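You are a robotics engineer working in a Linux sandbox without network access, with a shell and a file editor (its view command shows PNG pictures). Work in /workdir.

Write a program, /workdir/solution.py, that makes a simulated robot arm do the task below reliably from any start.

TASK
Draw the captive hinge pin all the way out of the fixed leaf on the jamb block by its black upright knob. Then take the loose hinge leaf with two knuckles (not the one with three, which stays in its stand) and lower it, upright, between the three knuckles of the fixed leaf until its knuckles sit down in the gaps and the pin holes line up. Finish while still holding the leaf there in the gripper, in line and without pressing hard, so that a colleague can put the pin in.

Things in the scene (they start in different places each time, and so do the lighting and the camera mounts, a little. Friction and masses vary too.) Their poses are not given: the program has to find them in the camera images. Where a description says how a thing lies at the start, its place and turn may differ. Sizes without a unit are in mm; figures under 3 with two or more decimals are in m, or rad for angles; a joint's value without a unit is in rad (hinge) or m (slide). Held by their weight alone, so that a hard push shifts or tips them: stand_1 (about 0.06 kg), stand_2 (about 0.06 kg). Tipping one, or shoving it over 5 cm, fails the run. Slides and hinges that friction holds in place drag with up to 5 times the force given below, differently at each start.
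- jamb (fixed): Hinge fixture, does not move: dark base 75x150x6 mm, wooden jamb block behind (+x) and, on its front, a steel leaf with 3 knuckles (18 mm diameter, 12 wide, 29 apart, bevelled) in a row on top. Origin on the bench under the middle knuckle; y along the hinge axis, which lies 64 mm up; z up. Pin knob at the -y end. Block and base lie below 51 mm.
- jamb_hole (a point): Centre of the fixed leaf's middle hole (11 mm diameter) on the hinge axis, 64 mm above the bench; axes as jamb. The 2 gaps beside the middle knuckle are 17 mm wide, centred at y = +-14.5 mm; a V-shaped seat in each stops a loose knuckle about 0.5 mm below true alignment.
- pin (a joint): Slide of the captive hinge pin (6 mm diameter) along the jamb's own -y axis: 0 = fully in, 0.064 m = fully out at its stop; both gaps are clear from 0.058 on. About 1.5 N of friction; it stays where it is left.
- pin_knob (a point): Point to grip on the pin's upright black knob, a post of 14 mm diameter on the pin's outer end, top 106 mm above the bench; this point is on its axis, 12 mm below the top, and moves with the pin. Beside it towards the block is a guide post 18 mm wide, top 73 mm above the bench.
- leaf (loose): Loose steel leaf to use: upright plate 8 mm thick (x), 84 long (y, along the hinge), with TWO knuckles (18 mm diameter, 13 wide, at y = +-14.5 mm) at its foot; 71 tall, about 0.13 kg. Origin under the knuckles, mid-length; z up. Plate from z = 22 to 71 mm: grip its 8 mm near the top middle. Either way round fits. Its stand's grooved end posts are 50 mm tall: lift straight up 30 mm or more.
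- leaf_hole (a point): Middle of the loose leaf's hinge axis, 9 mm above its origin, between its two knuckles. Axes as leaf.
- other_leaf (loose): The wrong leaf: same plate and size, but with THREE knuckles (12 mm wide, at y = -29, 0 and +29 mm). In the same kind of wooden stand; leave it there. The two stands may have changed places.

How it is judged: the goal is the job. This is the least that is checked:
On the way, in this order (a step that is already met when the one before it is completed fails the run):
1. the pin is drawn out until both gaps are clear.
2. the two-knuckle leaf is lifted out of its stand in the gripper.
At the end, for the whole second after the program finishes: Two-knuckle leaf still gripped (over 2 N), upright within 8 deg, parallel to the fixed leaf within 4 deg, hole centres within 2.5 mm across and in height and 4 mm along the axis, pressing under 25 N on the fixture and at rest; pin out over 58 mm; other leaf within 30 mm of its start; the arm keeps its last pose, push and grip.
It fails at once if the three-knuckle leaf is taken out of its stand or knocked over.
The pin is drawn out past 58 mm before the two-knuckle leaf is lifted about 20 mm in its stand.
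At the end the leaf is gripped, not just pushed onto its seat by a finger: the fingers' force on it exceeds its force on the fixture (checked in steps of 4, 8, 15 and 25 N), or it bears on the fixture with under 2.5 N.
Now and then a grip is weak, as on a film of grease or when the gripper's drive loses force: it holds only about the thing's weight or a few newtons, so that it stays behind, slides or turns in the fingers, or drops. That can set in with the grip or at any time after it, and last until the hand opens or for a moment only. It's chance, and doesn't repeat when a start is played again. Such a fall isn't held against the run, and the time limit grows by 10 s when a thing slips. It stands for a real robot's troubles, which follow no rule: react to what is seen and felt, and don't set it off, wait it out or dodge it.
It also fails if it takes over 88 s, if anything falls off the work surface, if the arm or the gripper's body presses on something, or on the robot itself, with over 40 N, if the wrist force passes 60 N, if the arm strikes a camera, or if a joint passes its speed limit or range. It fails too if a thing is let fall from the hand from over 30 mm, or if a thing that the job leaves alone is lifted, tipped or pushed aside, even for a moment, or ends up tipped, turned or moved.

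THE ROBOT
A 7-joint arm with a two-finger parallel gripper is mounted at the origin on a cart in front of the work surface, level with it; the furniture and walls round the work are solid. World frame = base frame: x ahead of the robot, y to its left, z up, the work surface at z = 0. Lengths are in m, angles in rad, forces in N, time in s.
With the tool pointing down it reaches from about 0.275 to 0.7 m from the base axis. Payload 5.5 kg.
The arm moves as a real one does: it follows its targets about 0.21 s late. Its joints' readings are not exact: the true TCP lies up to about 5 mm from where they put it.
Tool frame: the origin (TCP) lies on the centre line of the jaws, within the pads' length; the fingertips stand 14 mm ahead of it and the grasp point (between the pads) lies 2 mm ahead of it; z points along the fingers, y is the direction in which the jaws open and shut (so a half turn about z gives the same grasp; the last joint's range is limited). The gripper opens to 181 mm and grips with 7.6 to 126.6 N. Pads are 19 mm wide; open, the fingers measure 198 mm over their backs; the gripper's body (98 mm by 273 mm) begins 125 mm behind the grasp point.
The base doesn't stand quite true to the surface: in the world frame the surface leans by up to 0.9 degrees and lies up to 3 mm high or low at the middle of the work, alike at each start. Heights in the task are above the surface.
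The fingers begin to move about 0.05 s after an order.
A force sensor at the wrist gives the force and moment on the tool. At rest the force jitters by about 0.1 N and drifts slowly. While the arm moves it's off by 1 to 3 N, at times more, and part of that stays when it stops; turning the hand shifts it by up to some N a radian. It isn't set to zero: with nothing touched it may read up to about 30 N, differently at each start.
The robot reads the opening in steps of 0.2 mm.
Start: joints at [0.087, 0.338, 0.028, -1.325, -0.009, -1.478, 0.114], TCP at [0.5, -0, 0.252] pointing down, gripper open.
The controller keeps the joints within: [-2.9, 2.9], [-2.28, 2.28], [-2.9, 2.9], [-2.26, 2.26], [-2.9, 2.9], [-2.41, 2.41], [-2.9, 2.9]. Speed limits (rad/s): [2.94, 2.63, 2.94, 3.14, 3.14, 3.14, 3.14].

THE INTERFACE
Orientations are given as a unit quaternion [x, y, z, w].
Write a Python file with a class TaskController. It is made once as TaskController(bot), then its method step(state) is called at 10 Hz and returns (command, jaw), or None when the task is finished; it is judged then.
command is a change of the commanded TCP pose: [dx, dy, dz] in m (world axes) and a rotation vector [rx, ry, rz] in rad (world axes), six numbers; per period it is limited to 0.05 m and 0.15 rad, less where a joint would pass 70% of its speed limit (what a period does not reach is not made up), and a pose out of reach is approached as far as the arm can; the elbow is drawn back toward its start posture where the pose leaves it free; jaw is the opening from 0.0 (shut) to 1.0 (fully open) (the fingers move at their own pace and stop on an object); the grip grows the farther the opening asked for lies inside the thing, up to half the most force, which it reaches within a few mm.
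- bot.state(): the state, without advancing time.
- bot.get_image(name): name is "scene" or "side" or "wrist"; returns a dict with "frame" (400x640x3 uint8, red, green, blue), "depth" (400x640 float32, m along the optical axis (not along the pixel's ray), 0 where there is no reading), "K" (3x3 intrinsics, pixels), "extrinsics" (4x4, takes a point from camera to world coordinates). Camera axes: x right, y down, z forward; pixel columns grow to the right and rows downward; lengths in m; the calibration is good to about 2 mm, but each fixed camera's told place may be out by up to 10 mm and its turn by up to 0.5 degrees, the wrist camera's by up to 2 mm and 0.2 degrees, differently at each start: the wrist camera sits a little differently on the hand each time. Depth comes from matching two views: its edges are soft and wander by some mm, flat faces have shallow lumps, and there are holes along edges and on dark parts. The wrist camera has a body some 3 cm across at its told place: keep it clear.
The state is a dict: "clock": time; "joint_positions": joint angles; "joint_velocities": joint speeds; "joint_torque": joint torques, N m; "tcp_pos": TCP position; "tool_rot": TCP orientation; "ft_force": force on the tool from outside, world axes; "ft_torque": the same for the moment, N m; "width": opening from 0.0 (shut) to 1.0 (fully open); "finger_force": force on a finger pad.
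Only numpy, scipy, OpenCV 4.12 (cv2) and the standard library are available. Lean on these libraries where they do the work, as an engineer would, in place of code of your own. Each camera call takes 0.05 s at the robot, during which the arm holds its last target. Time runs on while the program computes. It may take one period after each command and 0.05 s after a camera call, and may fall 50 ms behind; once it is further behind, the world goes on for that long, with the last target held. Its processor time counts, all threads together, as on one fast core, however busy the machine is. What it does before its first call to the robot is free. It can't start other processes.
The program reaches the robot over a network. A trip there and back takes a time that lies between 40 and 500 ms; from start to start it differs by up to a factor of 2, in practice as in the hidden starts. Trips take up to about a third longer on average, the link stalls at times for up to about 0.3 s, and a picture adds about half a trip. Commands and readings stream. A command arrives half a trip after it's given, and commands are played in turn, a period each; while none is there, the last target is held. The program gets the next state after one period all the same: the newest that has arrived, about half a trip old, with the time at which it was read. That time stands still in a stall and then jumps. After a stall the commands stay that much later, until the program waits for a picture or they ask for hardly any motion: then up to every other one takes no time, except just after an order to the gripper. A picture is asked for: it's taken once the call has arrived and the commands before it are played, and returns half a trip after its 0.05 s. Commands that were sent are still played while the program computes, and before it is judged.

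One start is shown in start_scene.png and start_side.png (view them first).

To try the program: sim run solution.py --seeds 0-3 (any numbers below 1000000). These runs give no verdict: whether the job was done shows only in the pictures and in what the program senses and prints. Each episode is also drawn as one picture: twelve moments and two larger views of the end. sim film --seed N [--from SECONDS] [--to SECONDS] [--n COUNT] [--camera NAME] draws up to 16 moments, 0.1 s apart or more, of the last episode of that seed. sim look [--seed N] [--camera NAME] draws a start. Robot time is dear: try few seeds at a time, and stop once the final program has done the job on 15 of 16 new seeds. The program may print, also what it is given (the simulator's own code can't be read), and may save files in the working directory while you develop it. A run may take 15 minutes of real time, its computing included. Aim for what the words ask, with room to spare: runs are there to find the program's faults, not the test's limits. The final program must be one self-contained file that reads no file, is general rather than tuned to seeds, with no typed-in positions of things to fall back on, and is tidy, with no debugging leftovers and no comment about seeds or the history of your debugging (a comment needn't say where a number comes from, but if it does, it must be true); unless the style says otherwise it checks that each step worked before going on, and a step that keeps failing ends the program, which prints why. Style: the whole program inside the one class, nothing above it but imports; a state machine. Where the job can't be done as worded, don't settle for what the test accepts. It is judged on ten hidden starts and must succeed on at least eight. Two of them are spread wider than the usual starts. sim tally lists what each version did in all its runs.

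View /workdir/start_scene.png

View /workdir/start_side.png

```bash
cd /workdir; ls -la; sim --help; sim run --help; sim look --help; sim film --help; nproc; python3 -c "import matplotlib; print(matplotlib.__version__)"
```

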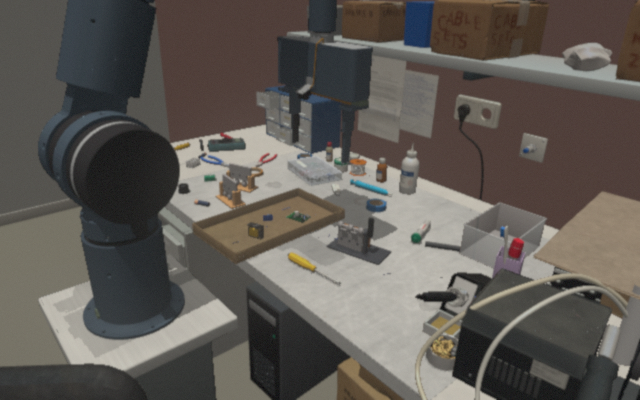

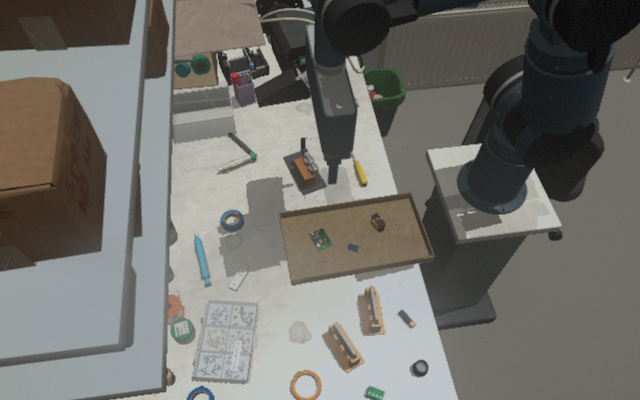

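```text
total 724
drwxr-xr-x  3 agent agent   4096 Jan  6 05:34 .
drwxr-xr-x 23 root  root    4096 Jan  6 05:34 ..
drwxr-xr-x  2 agent agent   4096 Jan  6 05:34 pics
-rw-r--r--  1 agent agent 370546 Jan  1  1970 start_scene.png
-rw-r--r--  1 agent agent 352672 Jan  1  1970 start_side.png
usage: sim [-h] {run,look,film,tally} ...

positional arguments:
  {run,look,film,tally}

options:
  -h, --help            show this help message and exit
usage: sim run [-h] [--seeds SEEDS] [--film] program

positional arguments:
  program

options:
  -h, --help     show this help message and exit
  --seeds SEEDS
  --film
usage: sim look [-h] [--seed SEED] [--camera CAMERA]

options:
  -h, --help       show this help message and exit
  --seed SEED
  --camera CAMERA
usage: sim film [-h] [--seed SEED] [--from START] [--to STOP] [--n N]
                [--camera CAMERA]

options:
  -h, --help       show this help message and exit
  --seed SEED
  --from START
  --to STOP
  --n N
  --camera CAMERA
4
Traceback (most recent call last):
  File "<string>", line 1, in <module>
    import matplotlib; print(matplotlib.__version__)
    ^^^^^^^^^^^^^^^^^
ModuleNotFoundError: No module named 'matplotlib'
```

```bash
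cd /workdir; for s in 0 1 2 3 4 5; do for c in scene side wrist; do sim look --seed $s --camera $c; done; done; ls pics; sim tally; python3 -c "import cv2,scipy,sys;print(cv2.__version__,scipy.__version__,sys.version)"
```

```text
picture: /workdir/pics/look_1.png
picture: /workdir/pics/look_2.png
picture: /workdir/pics/look_3.png
picture: /workdir/pics/look_4.png
picture: /workdir/pics/look_5.png
picture: /workdir/pics/look_6.png
picture: /workdir/pics/look_7.png
picture: /workdir/pics/look_8.png
picture: /workdir/pics/look_9.png
picture: /workdir/pics/look_10.png
picture: /workdir/pics/look_11.png
picture: /workdir/pics/look_12.png
picture: /workdir/pics/look_13.png
picture: /workdir/pics/look_14.png
picture: /workdir/pics/look_15.png
picture: /workdir/pics/look_16.png
picture: /workdir/pics/look_17.png
picture: /workdir/pics/look_18.png
look_1.png
look_10.png
look_11.png
look_12.png
look_13.png
look_14.png
look_15.png
look_16.png
look_17.png
look_18.png
look_2.png
look_3.png
look_4.png
look_5.png
look_6.png
look_7.png
look_8.png
look_9.png
no runs yet
4.12.0 1.16.1 3.13.15 (main, Aug  5 2026, 12:25:43) [GCC 15.3.0]
```

```bash
cd /workdir; python3 -c "
import cv2,numpy as np
im=[cv2.imread(f'pics/look_{i}.png') for i in range(1,19)]
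print(im[0].shape)
for k in range(2):
  cv2.imwrite(f'm{k}.png',np.vstack([np.hstack(im[9*k+3*r:9*k+3*r+3]) for r in range(3)]))
"
```

View /workdir/m0.png

View /workdir/m1.png

```text
(400, 640, 3)
```

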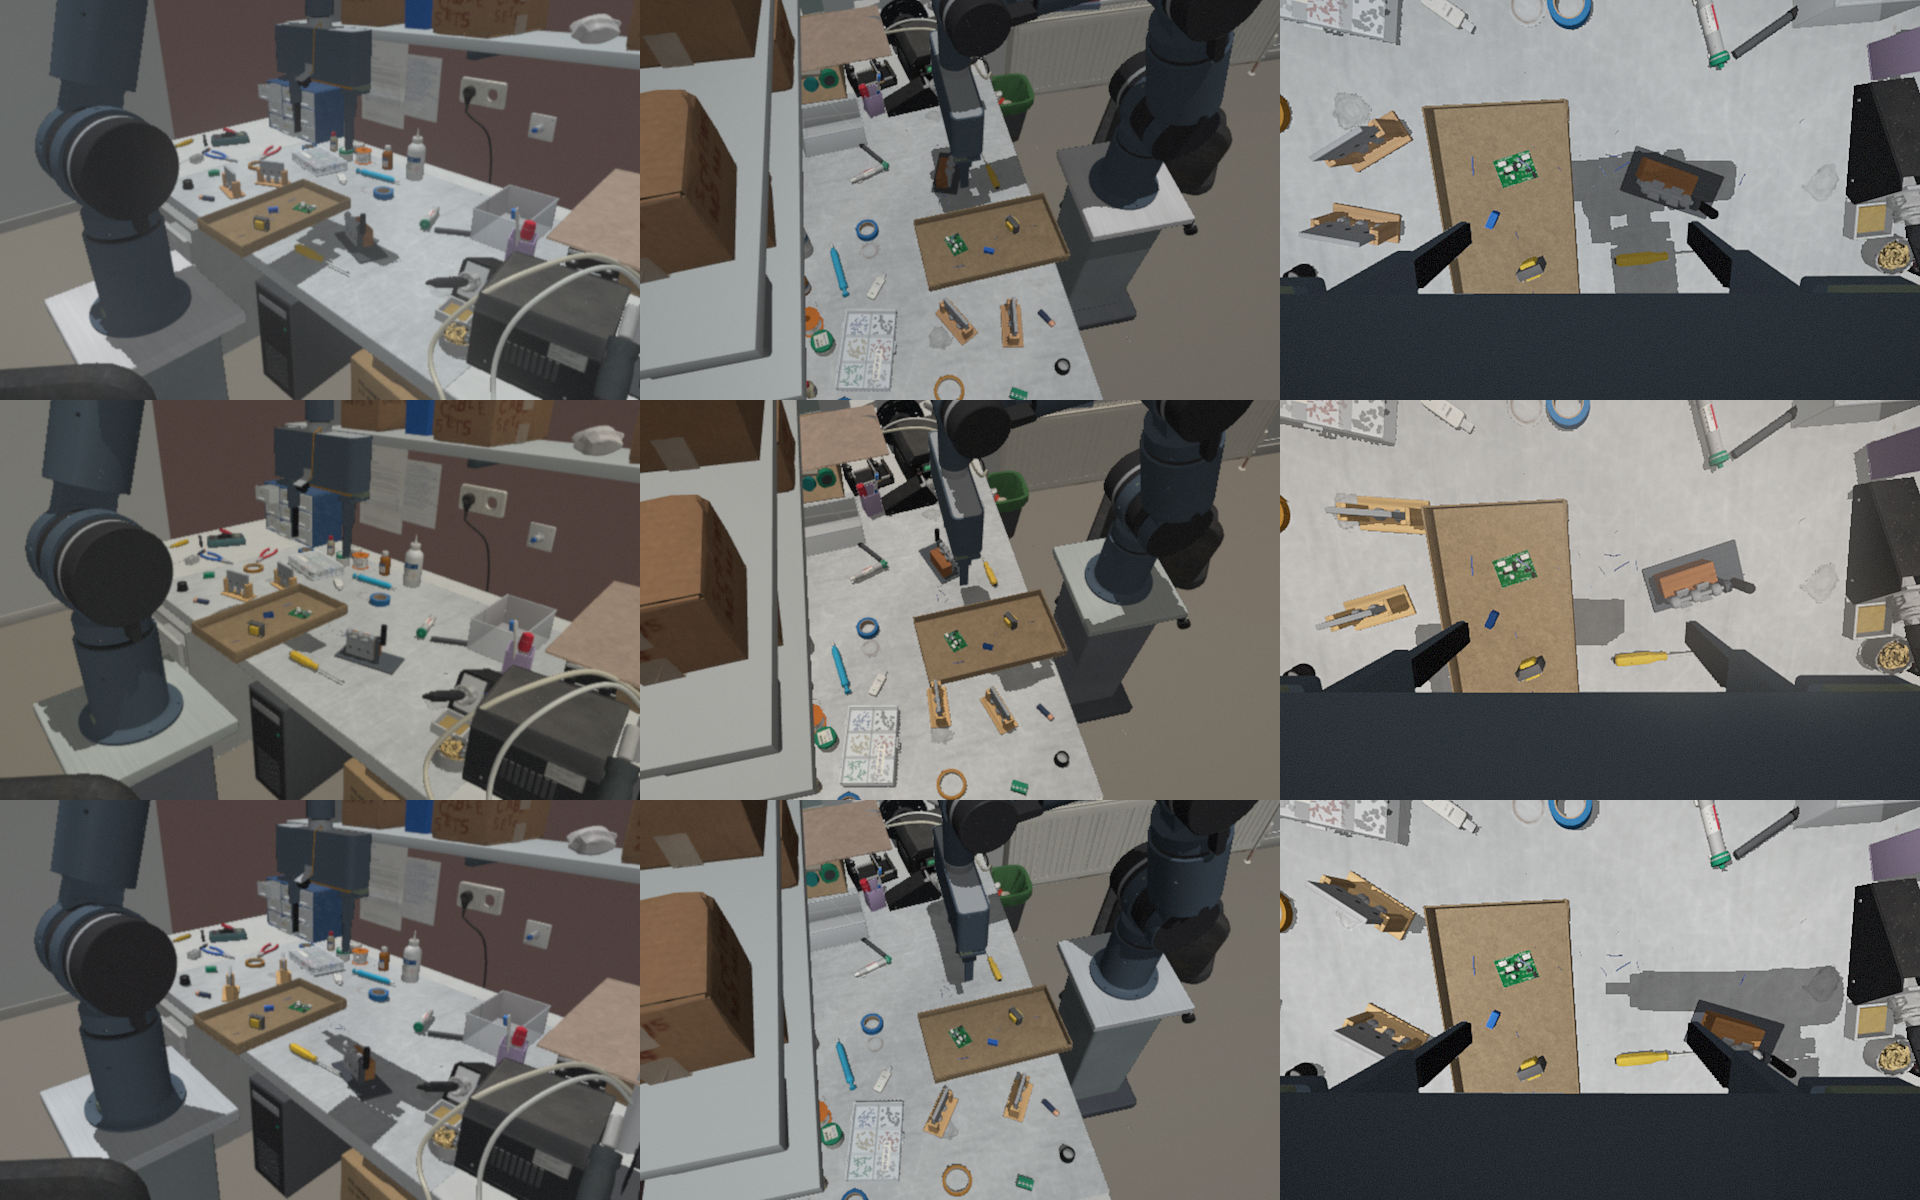

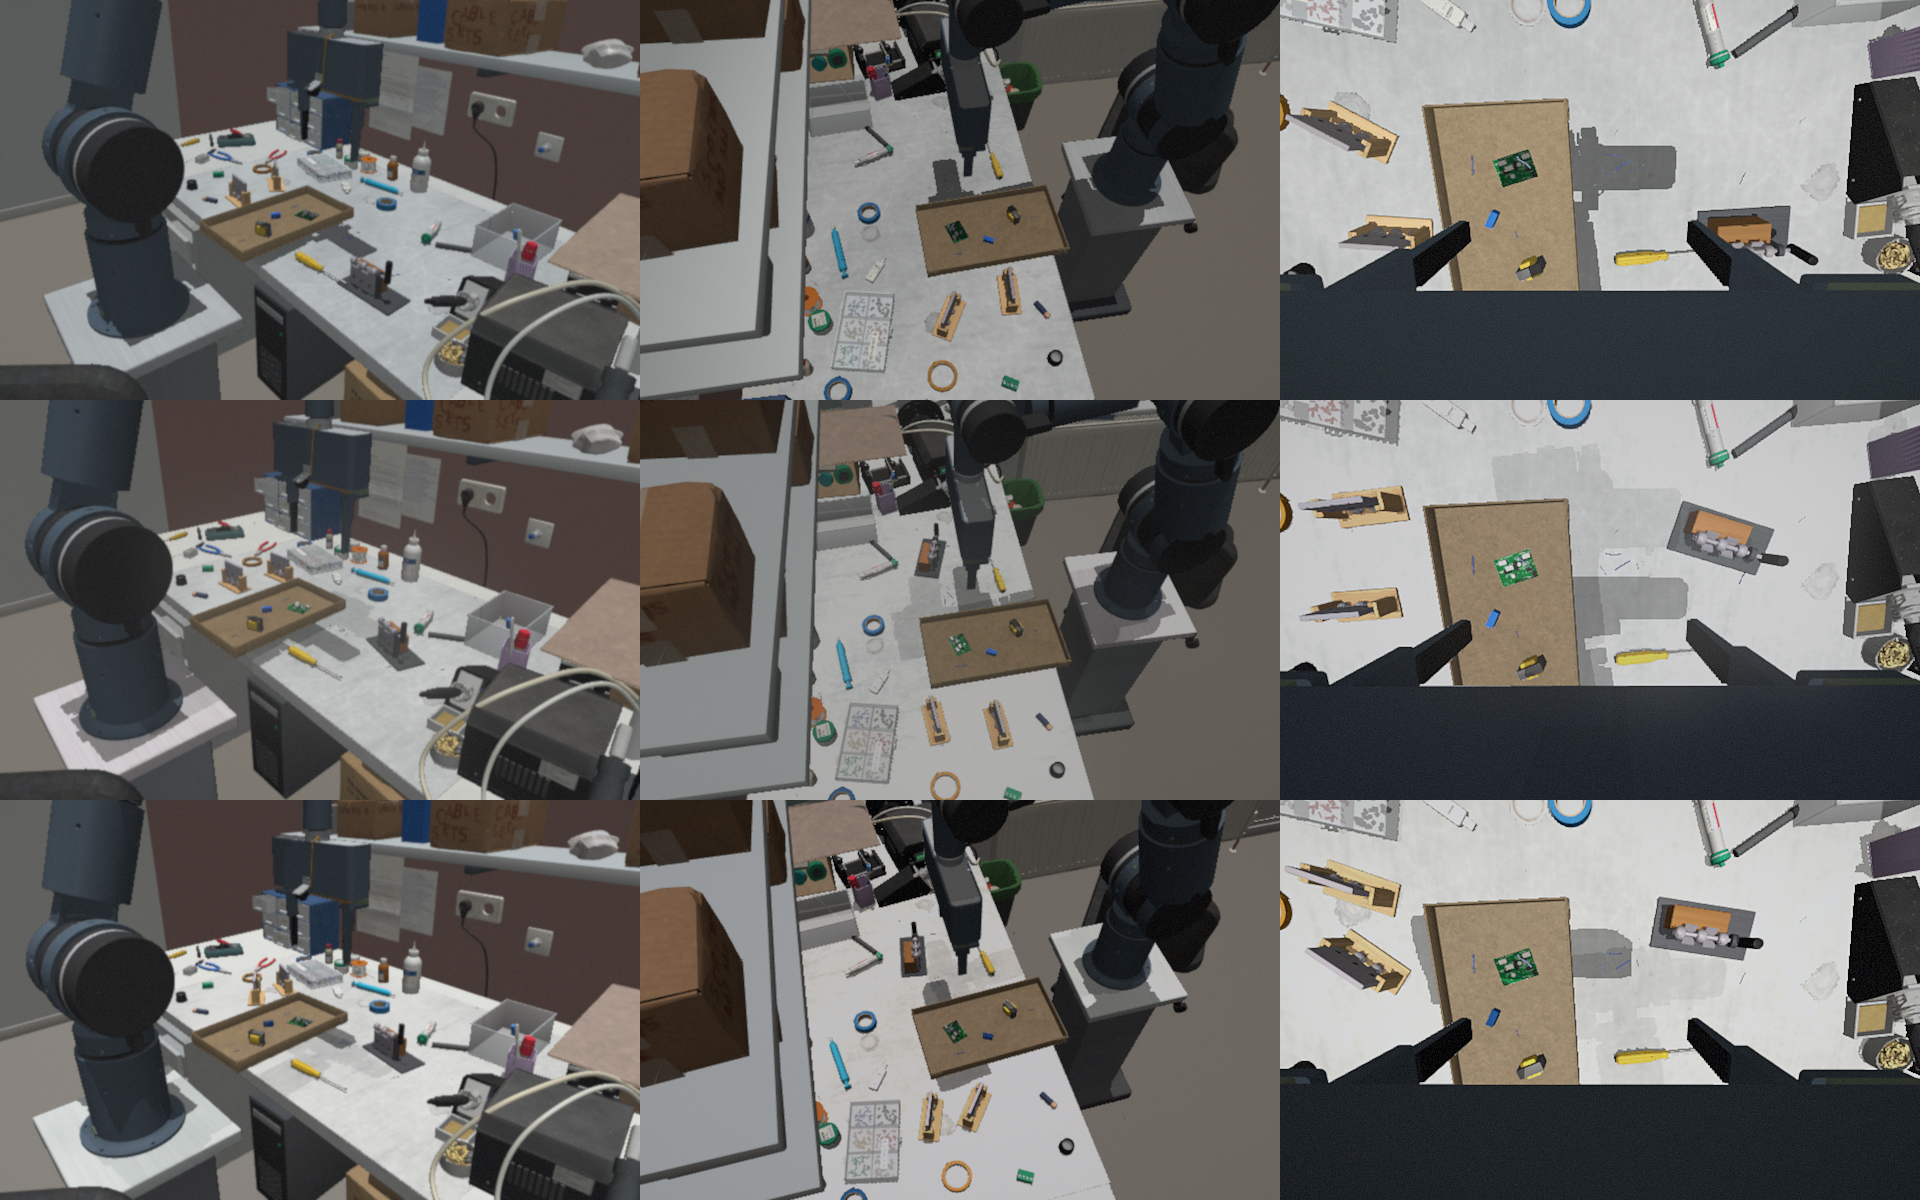

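```bash
cd /workdir; mkdir -p dev data; cat > dev/probe0.py <<'E'
import numpy as np, pickle, time
from scipy.spatial.transform import Rotation as R
class TaskController:
    def __init__(s,bot):
        s.bot=bot; s.g=s.run(); s.out=[]
    def step(s,st):
        s.st=st
        return next(s.g,None)
    def snap(s,n):
        im=s.bot.get_image(n); im['state']=s.bot.state(); im['name']=n; s.out.append(im)
        print(n,im['state']['clock'],np.round(im['extrinsics'],4).tolist(),np.round(im['K'],1).tolist())
    def mv(s,d,n,jaw=1,rot=(0,0,0)):
        for i in range(n):
            yield np.r_[np.array(d)/n,np.array(rot)/n],jaw
            print(round(s.st['clock'],2),np.round(s.st['tcp_pos'],4),np.round(s.st['ft_force'],1),round(s.st['width'],3))
        for i in range(8):
            yield np.zeros(6),jaw
            print(round(s.st['clock'],2),np.round(s.st['tcp_pos'],4),np.round(s.st['ft_force'],1),round(s.st['width'],3))
    def run(s):
        print(s.st)
        for n in('scene','side','wrist'): s.snap(n)
        yield from s.mv([-.02,-.12,-.08],8)
        s.snap('wrist')
        yield from s.mv([-.06,.40,0],16)
        s.snap('wrist')
        yield from s.mv([0,0,0],12,0.2,(0,0,1.57))
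        s.snap('wrist')
        pickle.dump(s.out,open(f'/workdir/data/p0_{time.time():.0f}.pkl','wb'))
E
sim run dev/probe0.py --seeds 0; ls data
```

```text
seed 0: ran (11.0 s)
  peaks (forces smoothed over 0.04 s; joint_speed as a share of its limit): {'wrist_N': 2.28, 'joint_speed': 0.4}
  printed:
    {'clock': 0.0, 'joint_positions': array([ 0.08680026,  0.33867201,  0.02808571, -1.32553827, -0.00920394,
           -1.47850457,  0.11410387]), 'joint_velocities': array([-0.00127204, -0.00053002, -0.00128831,  0.00098526,  0.00061852,
            0.00063563,  0.00016896]), 'joint_torque': array([-2.15659667e-01, -5.47399693e+01, -3.32161591e+00,  2.57243304e+01,
           -2.38758449e+00, -1.10307113e-02,  4.21408254e-03]), 'tcp_pos': array([4.99728903e-01, 5.21451152e-05, 2.52052793e-01]), 'tool_rot': array([ 9.99999873e-01,  2.24855804e-05, -5.03486080e-04, -2.58487917e-05]), 'ft_force': array([  3.25659928,   6.2199929 , -10.41598774]), 'ft_torque': array([ 0.11325907, -0.08759374, -0.01903857]), 'finger_force': 0.0, 'width': 1.0000442380004422}
    scene 0.4333 [[0.7609, -0.3012, 0.5747, -0.2284], [-0.6477, -0.2992, 0.7007, -0.8519], [-0.0391, -0.9054, -0.4228, 0.6177], [0.0, 0.0, 0.0, 1.0]] [[477.8, 0.0, 313.5], [0.0, 477.8, 194.7], [0.0, 0.0, 1.0]]
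    side 1.0417 [[-0.9806, 0.1578, -0.1165, 0.6521], [0.1961, 0.8042, -0.5611, 0.7774], [0.0051, -0.5731, -0.8195, 1.1627], [0.0, 0.0, 0.0, 1.0]] [[500.9, 0.0, 316.1], [0.0, 500.9, 201.1], [0.0, 0.0, 1.0]]
    wrist 1.65 [[-0.0004, -0.9739, -0.2268, 0.5829], [-1.0, 0.0005, -0.0002, -0.0138], [0.0003, 0.2268, -0.9739, 0.4815], [0.0, 0.0, 0.0, 1.0]] [[304.5, 0.0, 314.1], [0.0, 304.5, 201.0], [0.0, 0.0, 1.0]]
    1.75 [4.997e-01 1.000e-04 2.521e-01] [  3.6   6.3 -10.6] 1.0
    1.85 [4.997e-01 1.000e-04 2.521e-01] [  3.4   6.5 -10.5] 1.0
    1.95 [4.997e-01 1.000e-04 2.521e-01] [  3.4   6.3 -10.3] 1.0
    2.04 [4.997e-01 1.000e-04 2.521e-01] [  3.2   6.1 -10.4] 1.0
    2.15 [ 4.998e-01 -1.000e-04  2.520e-01] [  2.1   7.3 -10.3] 1.0
    2.25 [ 0.5013 -0.0051  0.2485] [ 4.2  8.1 -9. ] 1.0
    2.35 [ 0.4982 -0.0184  0.2403] [  3.3   6.9 -10.7] 1.0
    2.45 [ 0.4951 -0.0342  0.2316] [  2.9   7.  -10.5] 1.0
    2.55 [ 0.4926 -0.0491  0.2224] [  3.1   6.2 -10.5] 1.0
    2.65 [ 0.4904 -0.0632  0.2129] [  3.6   6.4 -10.3] 1.0
    2.74 [ 0.4881 -0.0766  0.2039] [  3.6   7.4 -11.6] 1.0
    2.85 [ 0.4854 -0.0927  0.1931] [ 3.5  5.6 -9.9] 1.0
    2.94 [ 0.4829 -0.1061  0.1843] [  4.    6.  -10.9] 1.0
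    3.05 [ 0.4803 -0.1159  0.177 ] [  3.    4.8 -10.7] 1.0
    3.15 [ 0.4801 -0.1187  0.1743] [  3.4   5.9 -11.1] 1.0
    3.25 [ 0.4802 -0.1196  0.1737] [  3.4   6.1 -10.2] 1.0
    wrist 3.8667 [[-0.0038, -0.9742, -0.2256, 0.5622], [-1.0, 0.0039, -0.0001, -0.1354], [0.001, 0.2256, -0.9742, 0.4024], [0.0, 0.0, 0.0, 1.0]] [[304.5, 0.0, 314.1], [0.0, 304.5, 201.0], [0.0, 0.0, 1.0]]
    3.98 [ 0.4799 -0.1195  0.1723] [  3.2   6.1 -10.4] 1.0
    4.08 [ 0.48   -0.1195  0.1722] [  3.1   6.3 -10.4] 1.0
    4.17 [ 0.48   -0.1194  0.1722] [  3.1   6.3 -10.4] 1.0
    4.27 [ 0.48   -0.1193  0.1722] [  3.2   6.3 -10.4] 1.0
    4.38 [ 0.4795 -0.1188  0.1716] [ 3.1  5.1 -9.7] 1.0
    4.47 [ 0.4765 -0.1095  0.1691] [  3.8   5.1 -11.6] 1.0
    4.58 [ 0.4735 -0.0893  0.1688] [  3.4   5.9 -11.3] 1.0
    4.67 [ 0.4709 -0.0656  0.1698] [  3.3   4.8 -10.5] 1.0
    4.78 [ 0.4677 -0.0411  0.1703] [  2.6   5.2 -10.2] 1.0
    4.88 [ 0.4641 -0.0164  0.1704] [  3.3   5.3 -10.6] 1.0
    4.97 [0.4604 0.0085 0.1704] [  3.5   5.4 -10.5] 1.0
    5.07 [0.4571 0.0313 0.1704] [  3.5   5.3 -11.9] 1.0
    5.17 [0.4531 0.0583 0.1704] [  2.8   4.2 -11.4] 1.0
    5.27 [0.4498 0.0811 0.1705] [  4.    4.8 -10.5] 1.0
    5.38 [0.4456 0.108  0.1703] [  3.3   6.5 -10.6] 1.0
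    5.47 [0.4406 0.1323 0.17  ] [  3.2   6.1 -10.3] 1.0
    5.58 [0.4366 0.157  0.1703] [ 2.6  6.1 -9.8] 1.0
    5.67 [0.4334 0.182  0.1708] [ 4.   6.2 -9.7] 1.0
    5.78 [0.4298 0.2065 0.1707] [  3.4   5.2 -10.2] 1.0
    5.87 [0.4265 0.2284 0.1706] [  3.5   4.9 -10.4] 1.0
    5.97 [0.4227 0.254  0.1706] [ 3.6  7.1 -9.6] 1.0
    6.08 [0.4197 0.2692 0.17  ] [  2.7   8.4 -10.6] 1.0
    6.17 [0.419  0.2752 0.1706] [  2.8   6.3 -10.2] 1.0
    6.28 [0.419  0.2795 0.1716] [  2.6   6.8 -10.5] 1.0
    wrist 6.8917 [[-0.0018, -0.9747, -0.2236, 0.5035], [-1.0, 0.0023, -0.0023, 0.2653], [0.0028, 0.2236, -0.9747, 0.4024], [0.0, 0.0, 0.0, 1.0]] [[304.5, 0.0, 314.1], [0.0, 304.5, 201.0], [0.0, 0.0, 1.0]]
    6.99 [0.4202 0.2798 0.1725] [  3.3   6.4 -10.5] 1.0
    7.08 [0.4201 0.2799 0.1725] [  3.3   6.3 -10.7] 1.0
    7.2 [0.4201 0.2799 0.1725] [  3.1   6.5 -10.7] 1.0
    7.3 [0.4201 0.2799 0.1725] [  3.1   6.4 -10.6] 1.0
    7.4 [0.4201 0.2799 0.1725] [  3.    6.4 -10.1] 0.951
    7.49 [0.4202 0.28   0.1724] [ 2.6  6.3 -9.8] 0.849
    7.6 [0.4203 0.2823 0.1719] [  1.7   6.6 -11.1] 0.721
    7.7 [0.4209 0.2837 0.1719] [  0.9   6.9 -11. ] 0.6
    7.79 [0.4207 0.2835 0.1718] [  0.    6.6 -10.3] 0.49
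    7.88 [0.4206 0.2833 0.1719] [-0.9  6.3 -9.6] 0.379
    8.0 [0.4205 0.2832 0.172 ] [ -2.7   5.2 -10.4] 0.241
    8.1 [0.4204 0.2831 0.1719] [-2.8  5.1 -9.9] 0.205
    8.2 [0.4203 0.2831 0.1719] [ -4.4   4.6 -10.2] 0.201
    8.29 [0.4202 0.283  0.1719] [ -3.7   3.5 -10.8] 0.2
    8.4 [0.4201 0.2829 0.1719] [-5.1  2.3 -9.7] 0.2
    8.49 [0.42   0.2829 0.1719] [-5.7  2.  -9.9] 0.2
    8.59 [0.4199 0.283  0.1719] [ -5.8   0.7 -10.9] 0.2
    8.7 [0.4198 0.2832 0.172 ] [ -5.9  -0.1 -10.3] 0.2
    8.79 [0.4197 0.2833 0.172 ] [ -5.6   0.3 -10.5] 0.2
    8.9 [0.4197 0.2823 0.1721] [ -6.2  -0.1 -10.6] 0.2
    wrist 9.5167 [[1.0, -0.0008, 0.0001, 0.4329], [-0.0007, -0.9734, -0.2291, 0.3616], [0.0003, 0.2291, -0.9734, 0.4019], [0.0, 0.0, 0.0, 1.0]] [[304.5, 0.0, 314.1], [0.0, 304.5, 201.0], [0.0, 0.0, 1.0]]
seed 0 drawn, picture: /workdir/pics/film_1_0.png
1 run
p0_1799213726.pkl
```

```bash
cd /workdir; cat > dev/v.py <<'E'
import numpy as np,cv2,pickle,glob,sys
def cloud(im):
    K=im['K'];T=im['extrinsics'];d=im['depth']
    v,u=np.mgrid[:400,:640]
    P=np.stack([(u-K[0,2])/K[0,0]*d,(v-K[1,2])/K[1,1]*d,d],-1)
    return P@T[:3,:3].T+T[:3,3]
def hm(im,lo=-.01,hi=.11):
    z=cloud(im)[...,2]
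    c=cv2.applyColorMap(np.clip((z-lo)/(hi-lo)*255,0,255).astype('u1'),cv2.COLORMAP_TURBO); c[im['depth']==0]=0
    return c
E
python3 -c "
import sys;sys.path.insert(0,'dev')
from v import *
o=pickle.load(open(glob.glob('data/p0*')[0],'rb'))
cv2.imwrite('m0.png',np.vstack([np.hstack([i['frame'][...,::-1],hm(i)]) for i in o[1:5]]))
i=o[3];a=np.hstack([x[100:290,200:440] for x in (i['frame'][...,::-1],hm(i))])
i=o[4];b=np.hstack([x[40:290,200:440] for x in (i['frame'][...,::-1],hm(i))])
cv2.imwrite('m1.png',cv2.resize(np.vstack([a,b]),None,fx=3.5,fy=3.5,interpolation=cv2.INTER_NEAREST))
"
```

View /workdir/m0.png

View /workdir/m1.png

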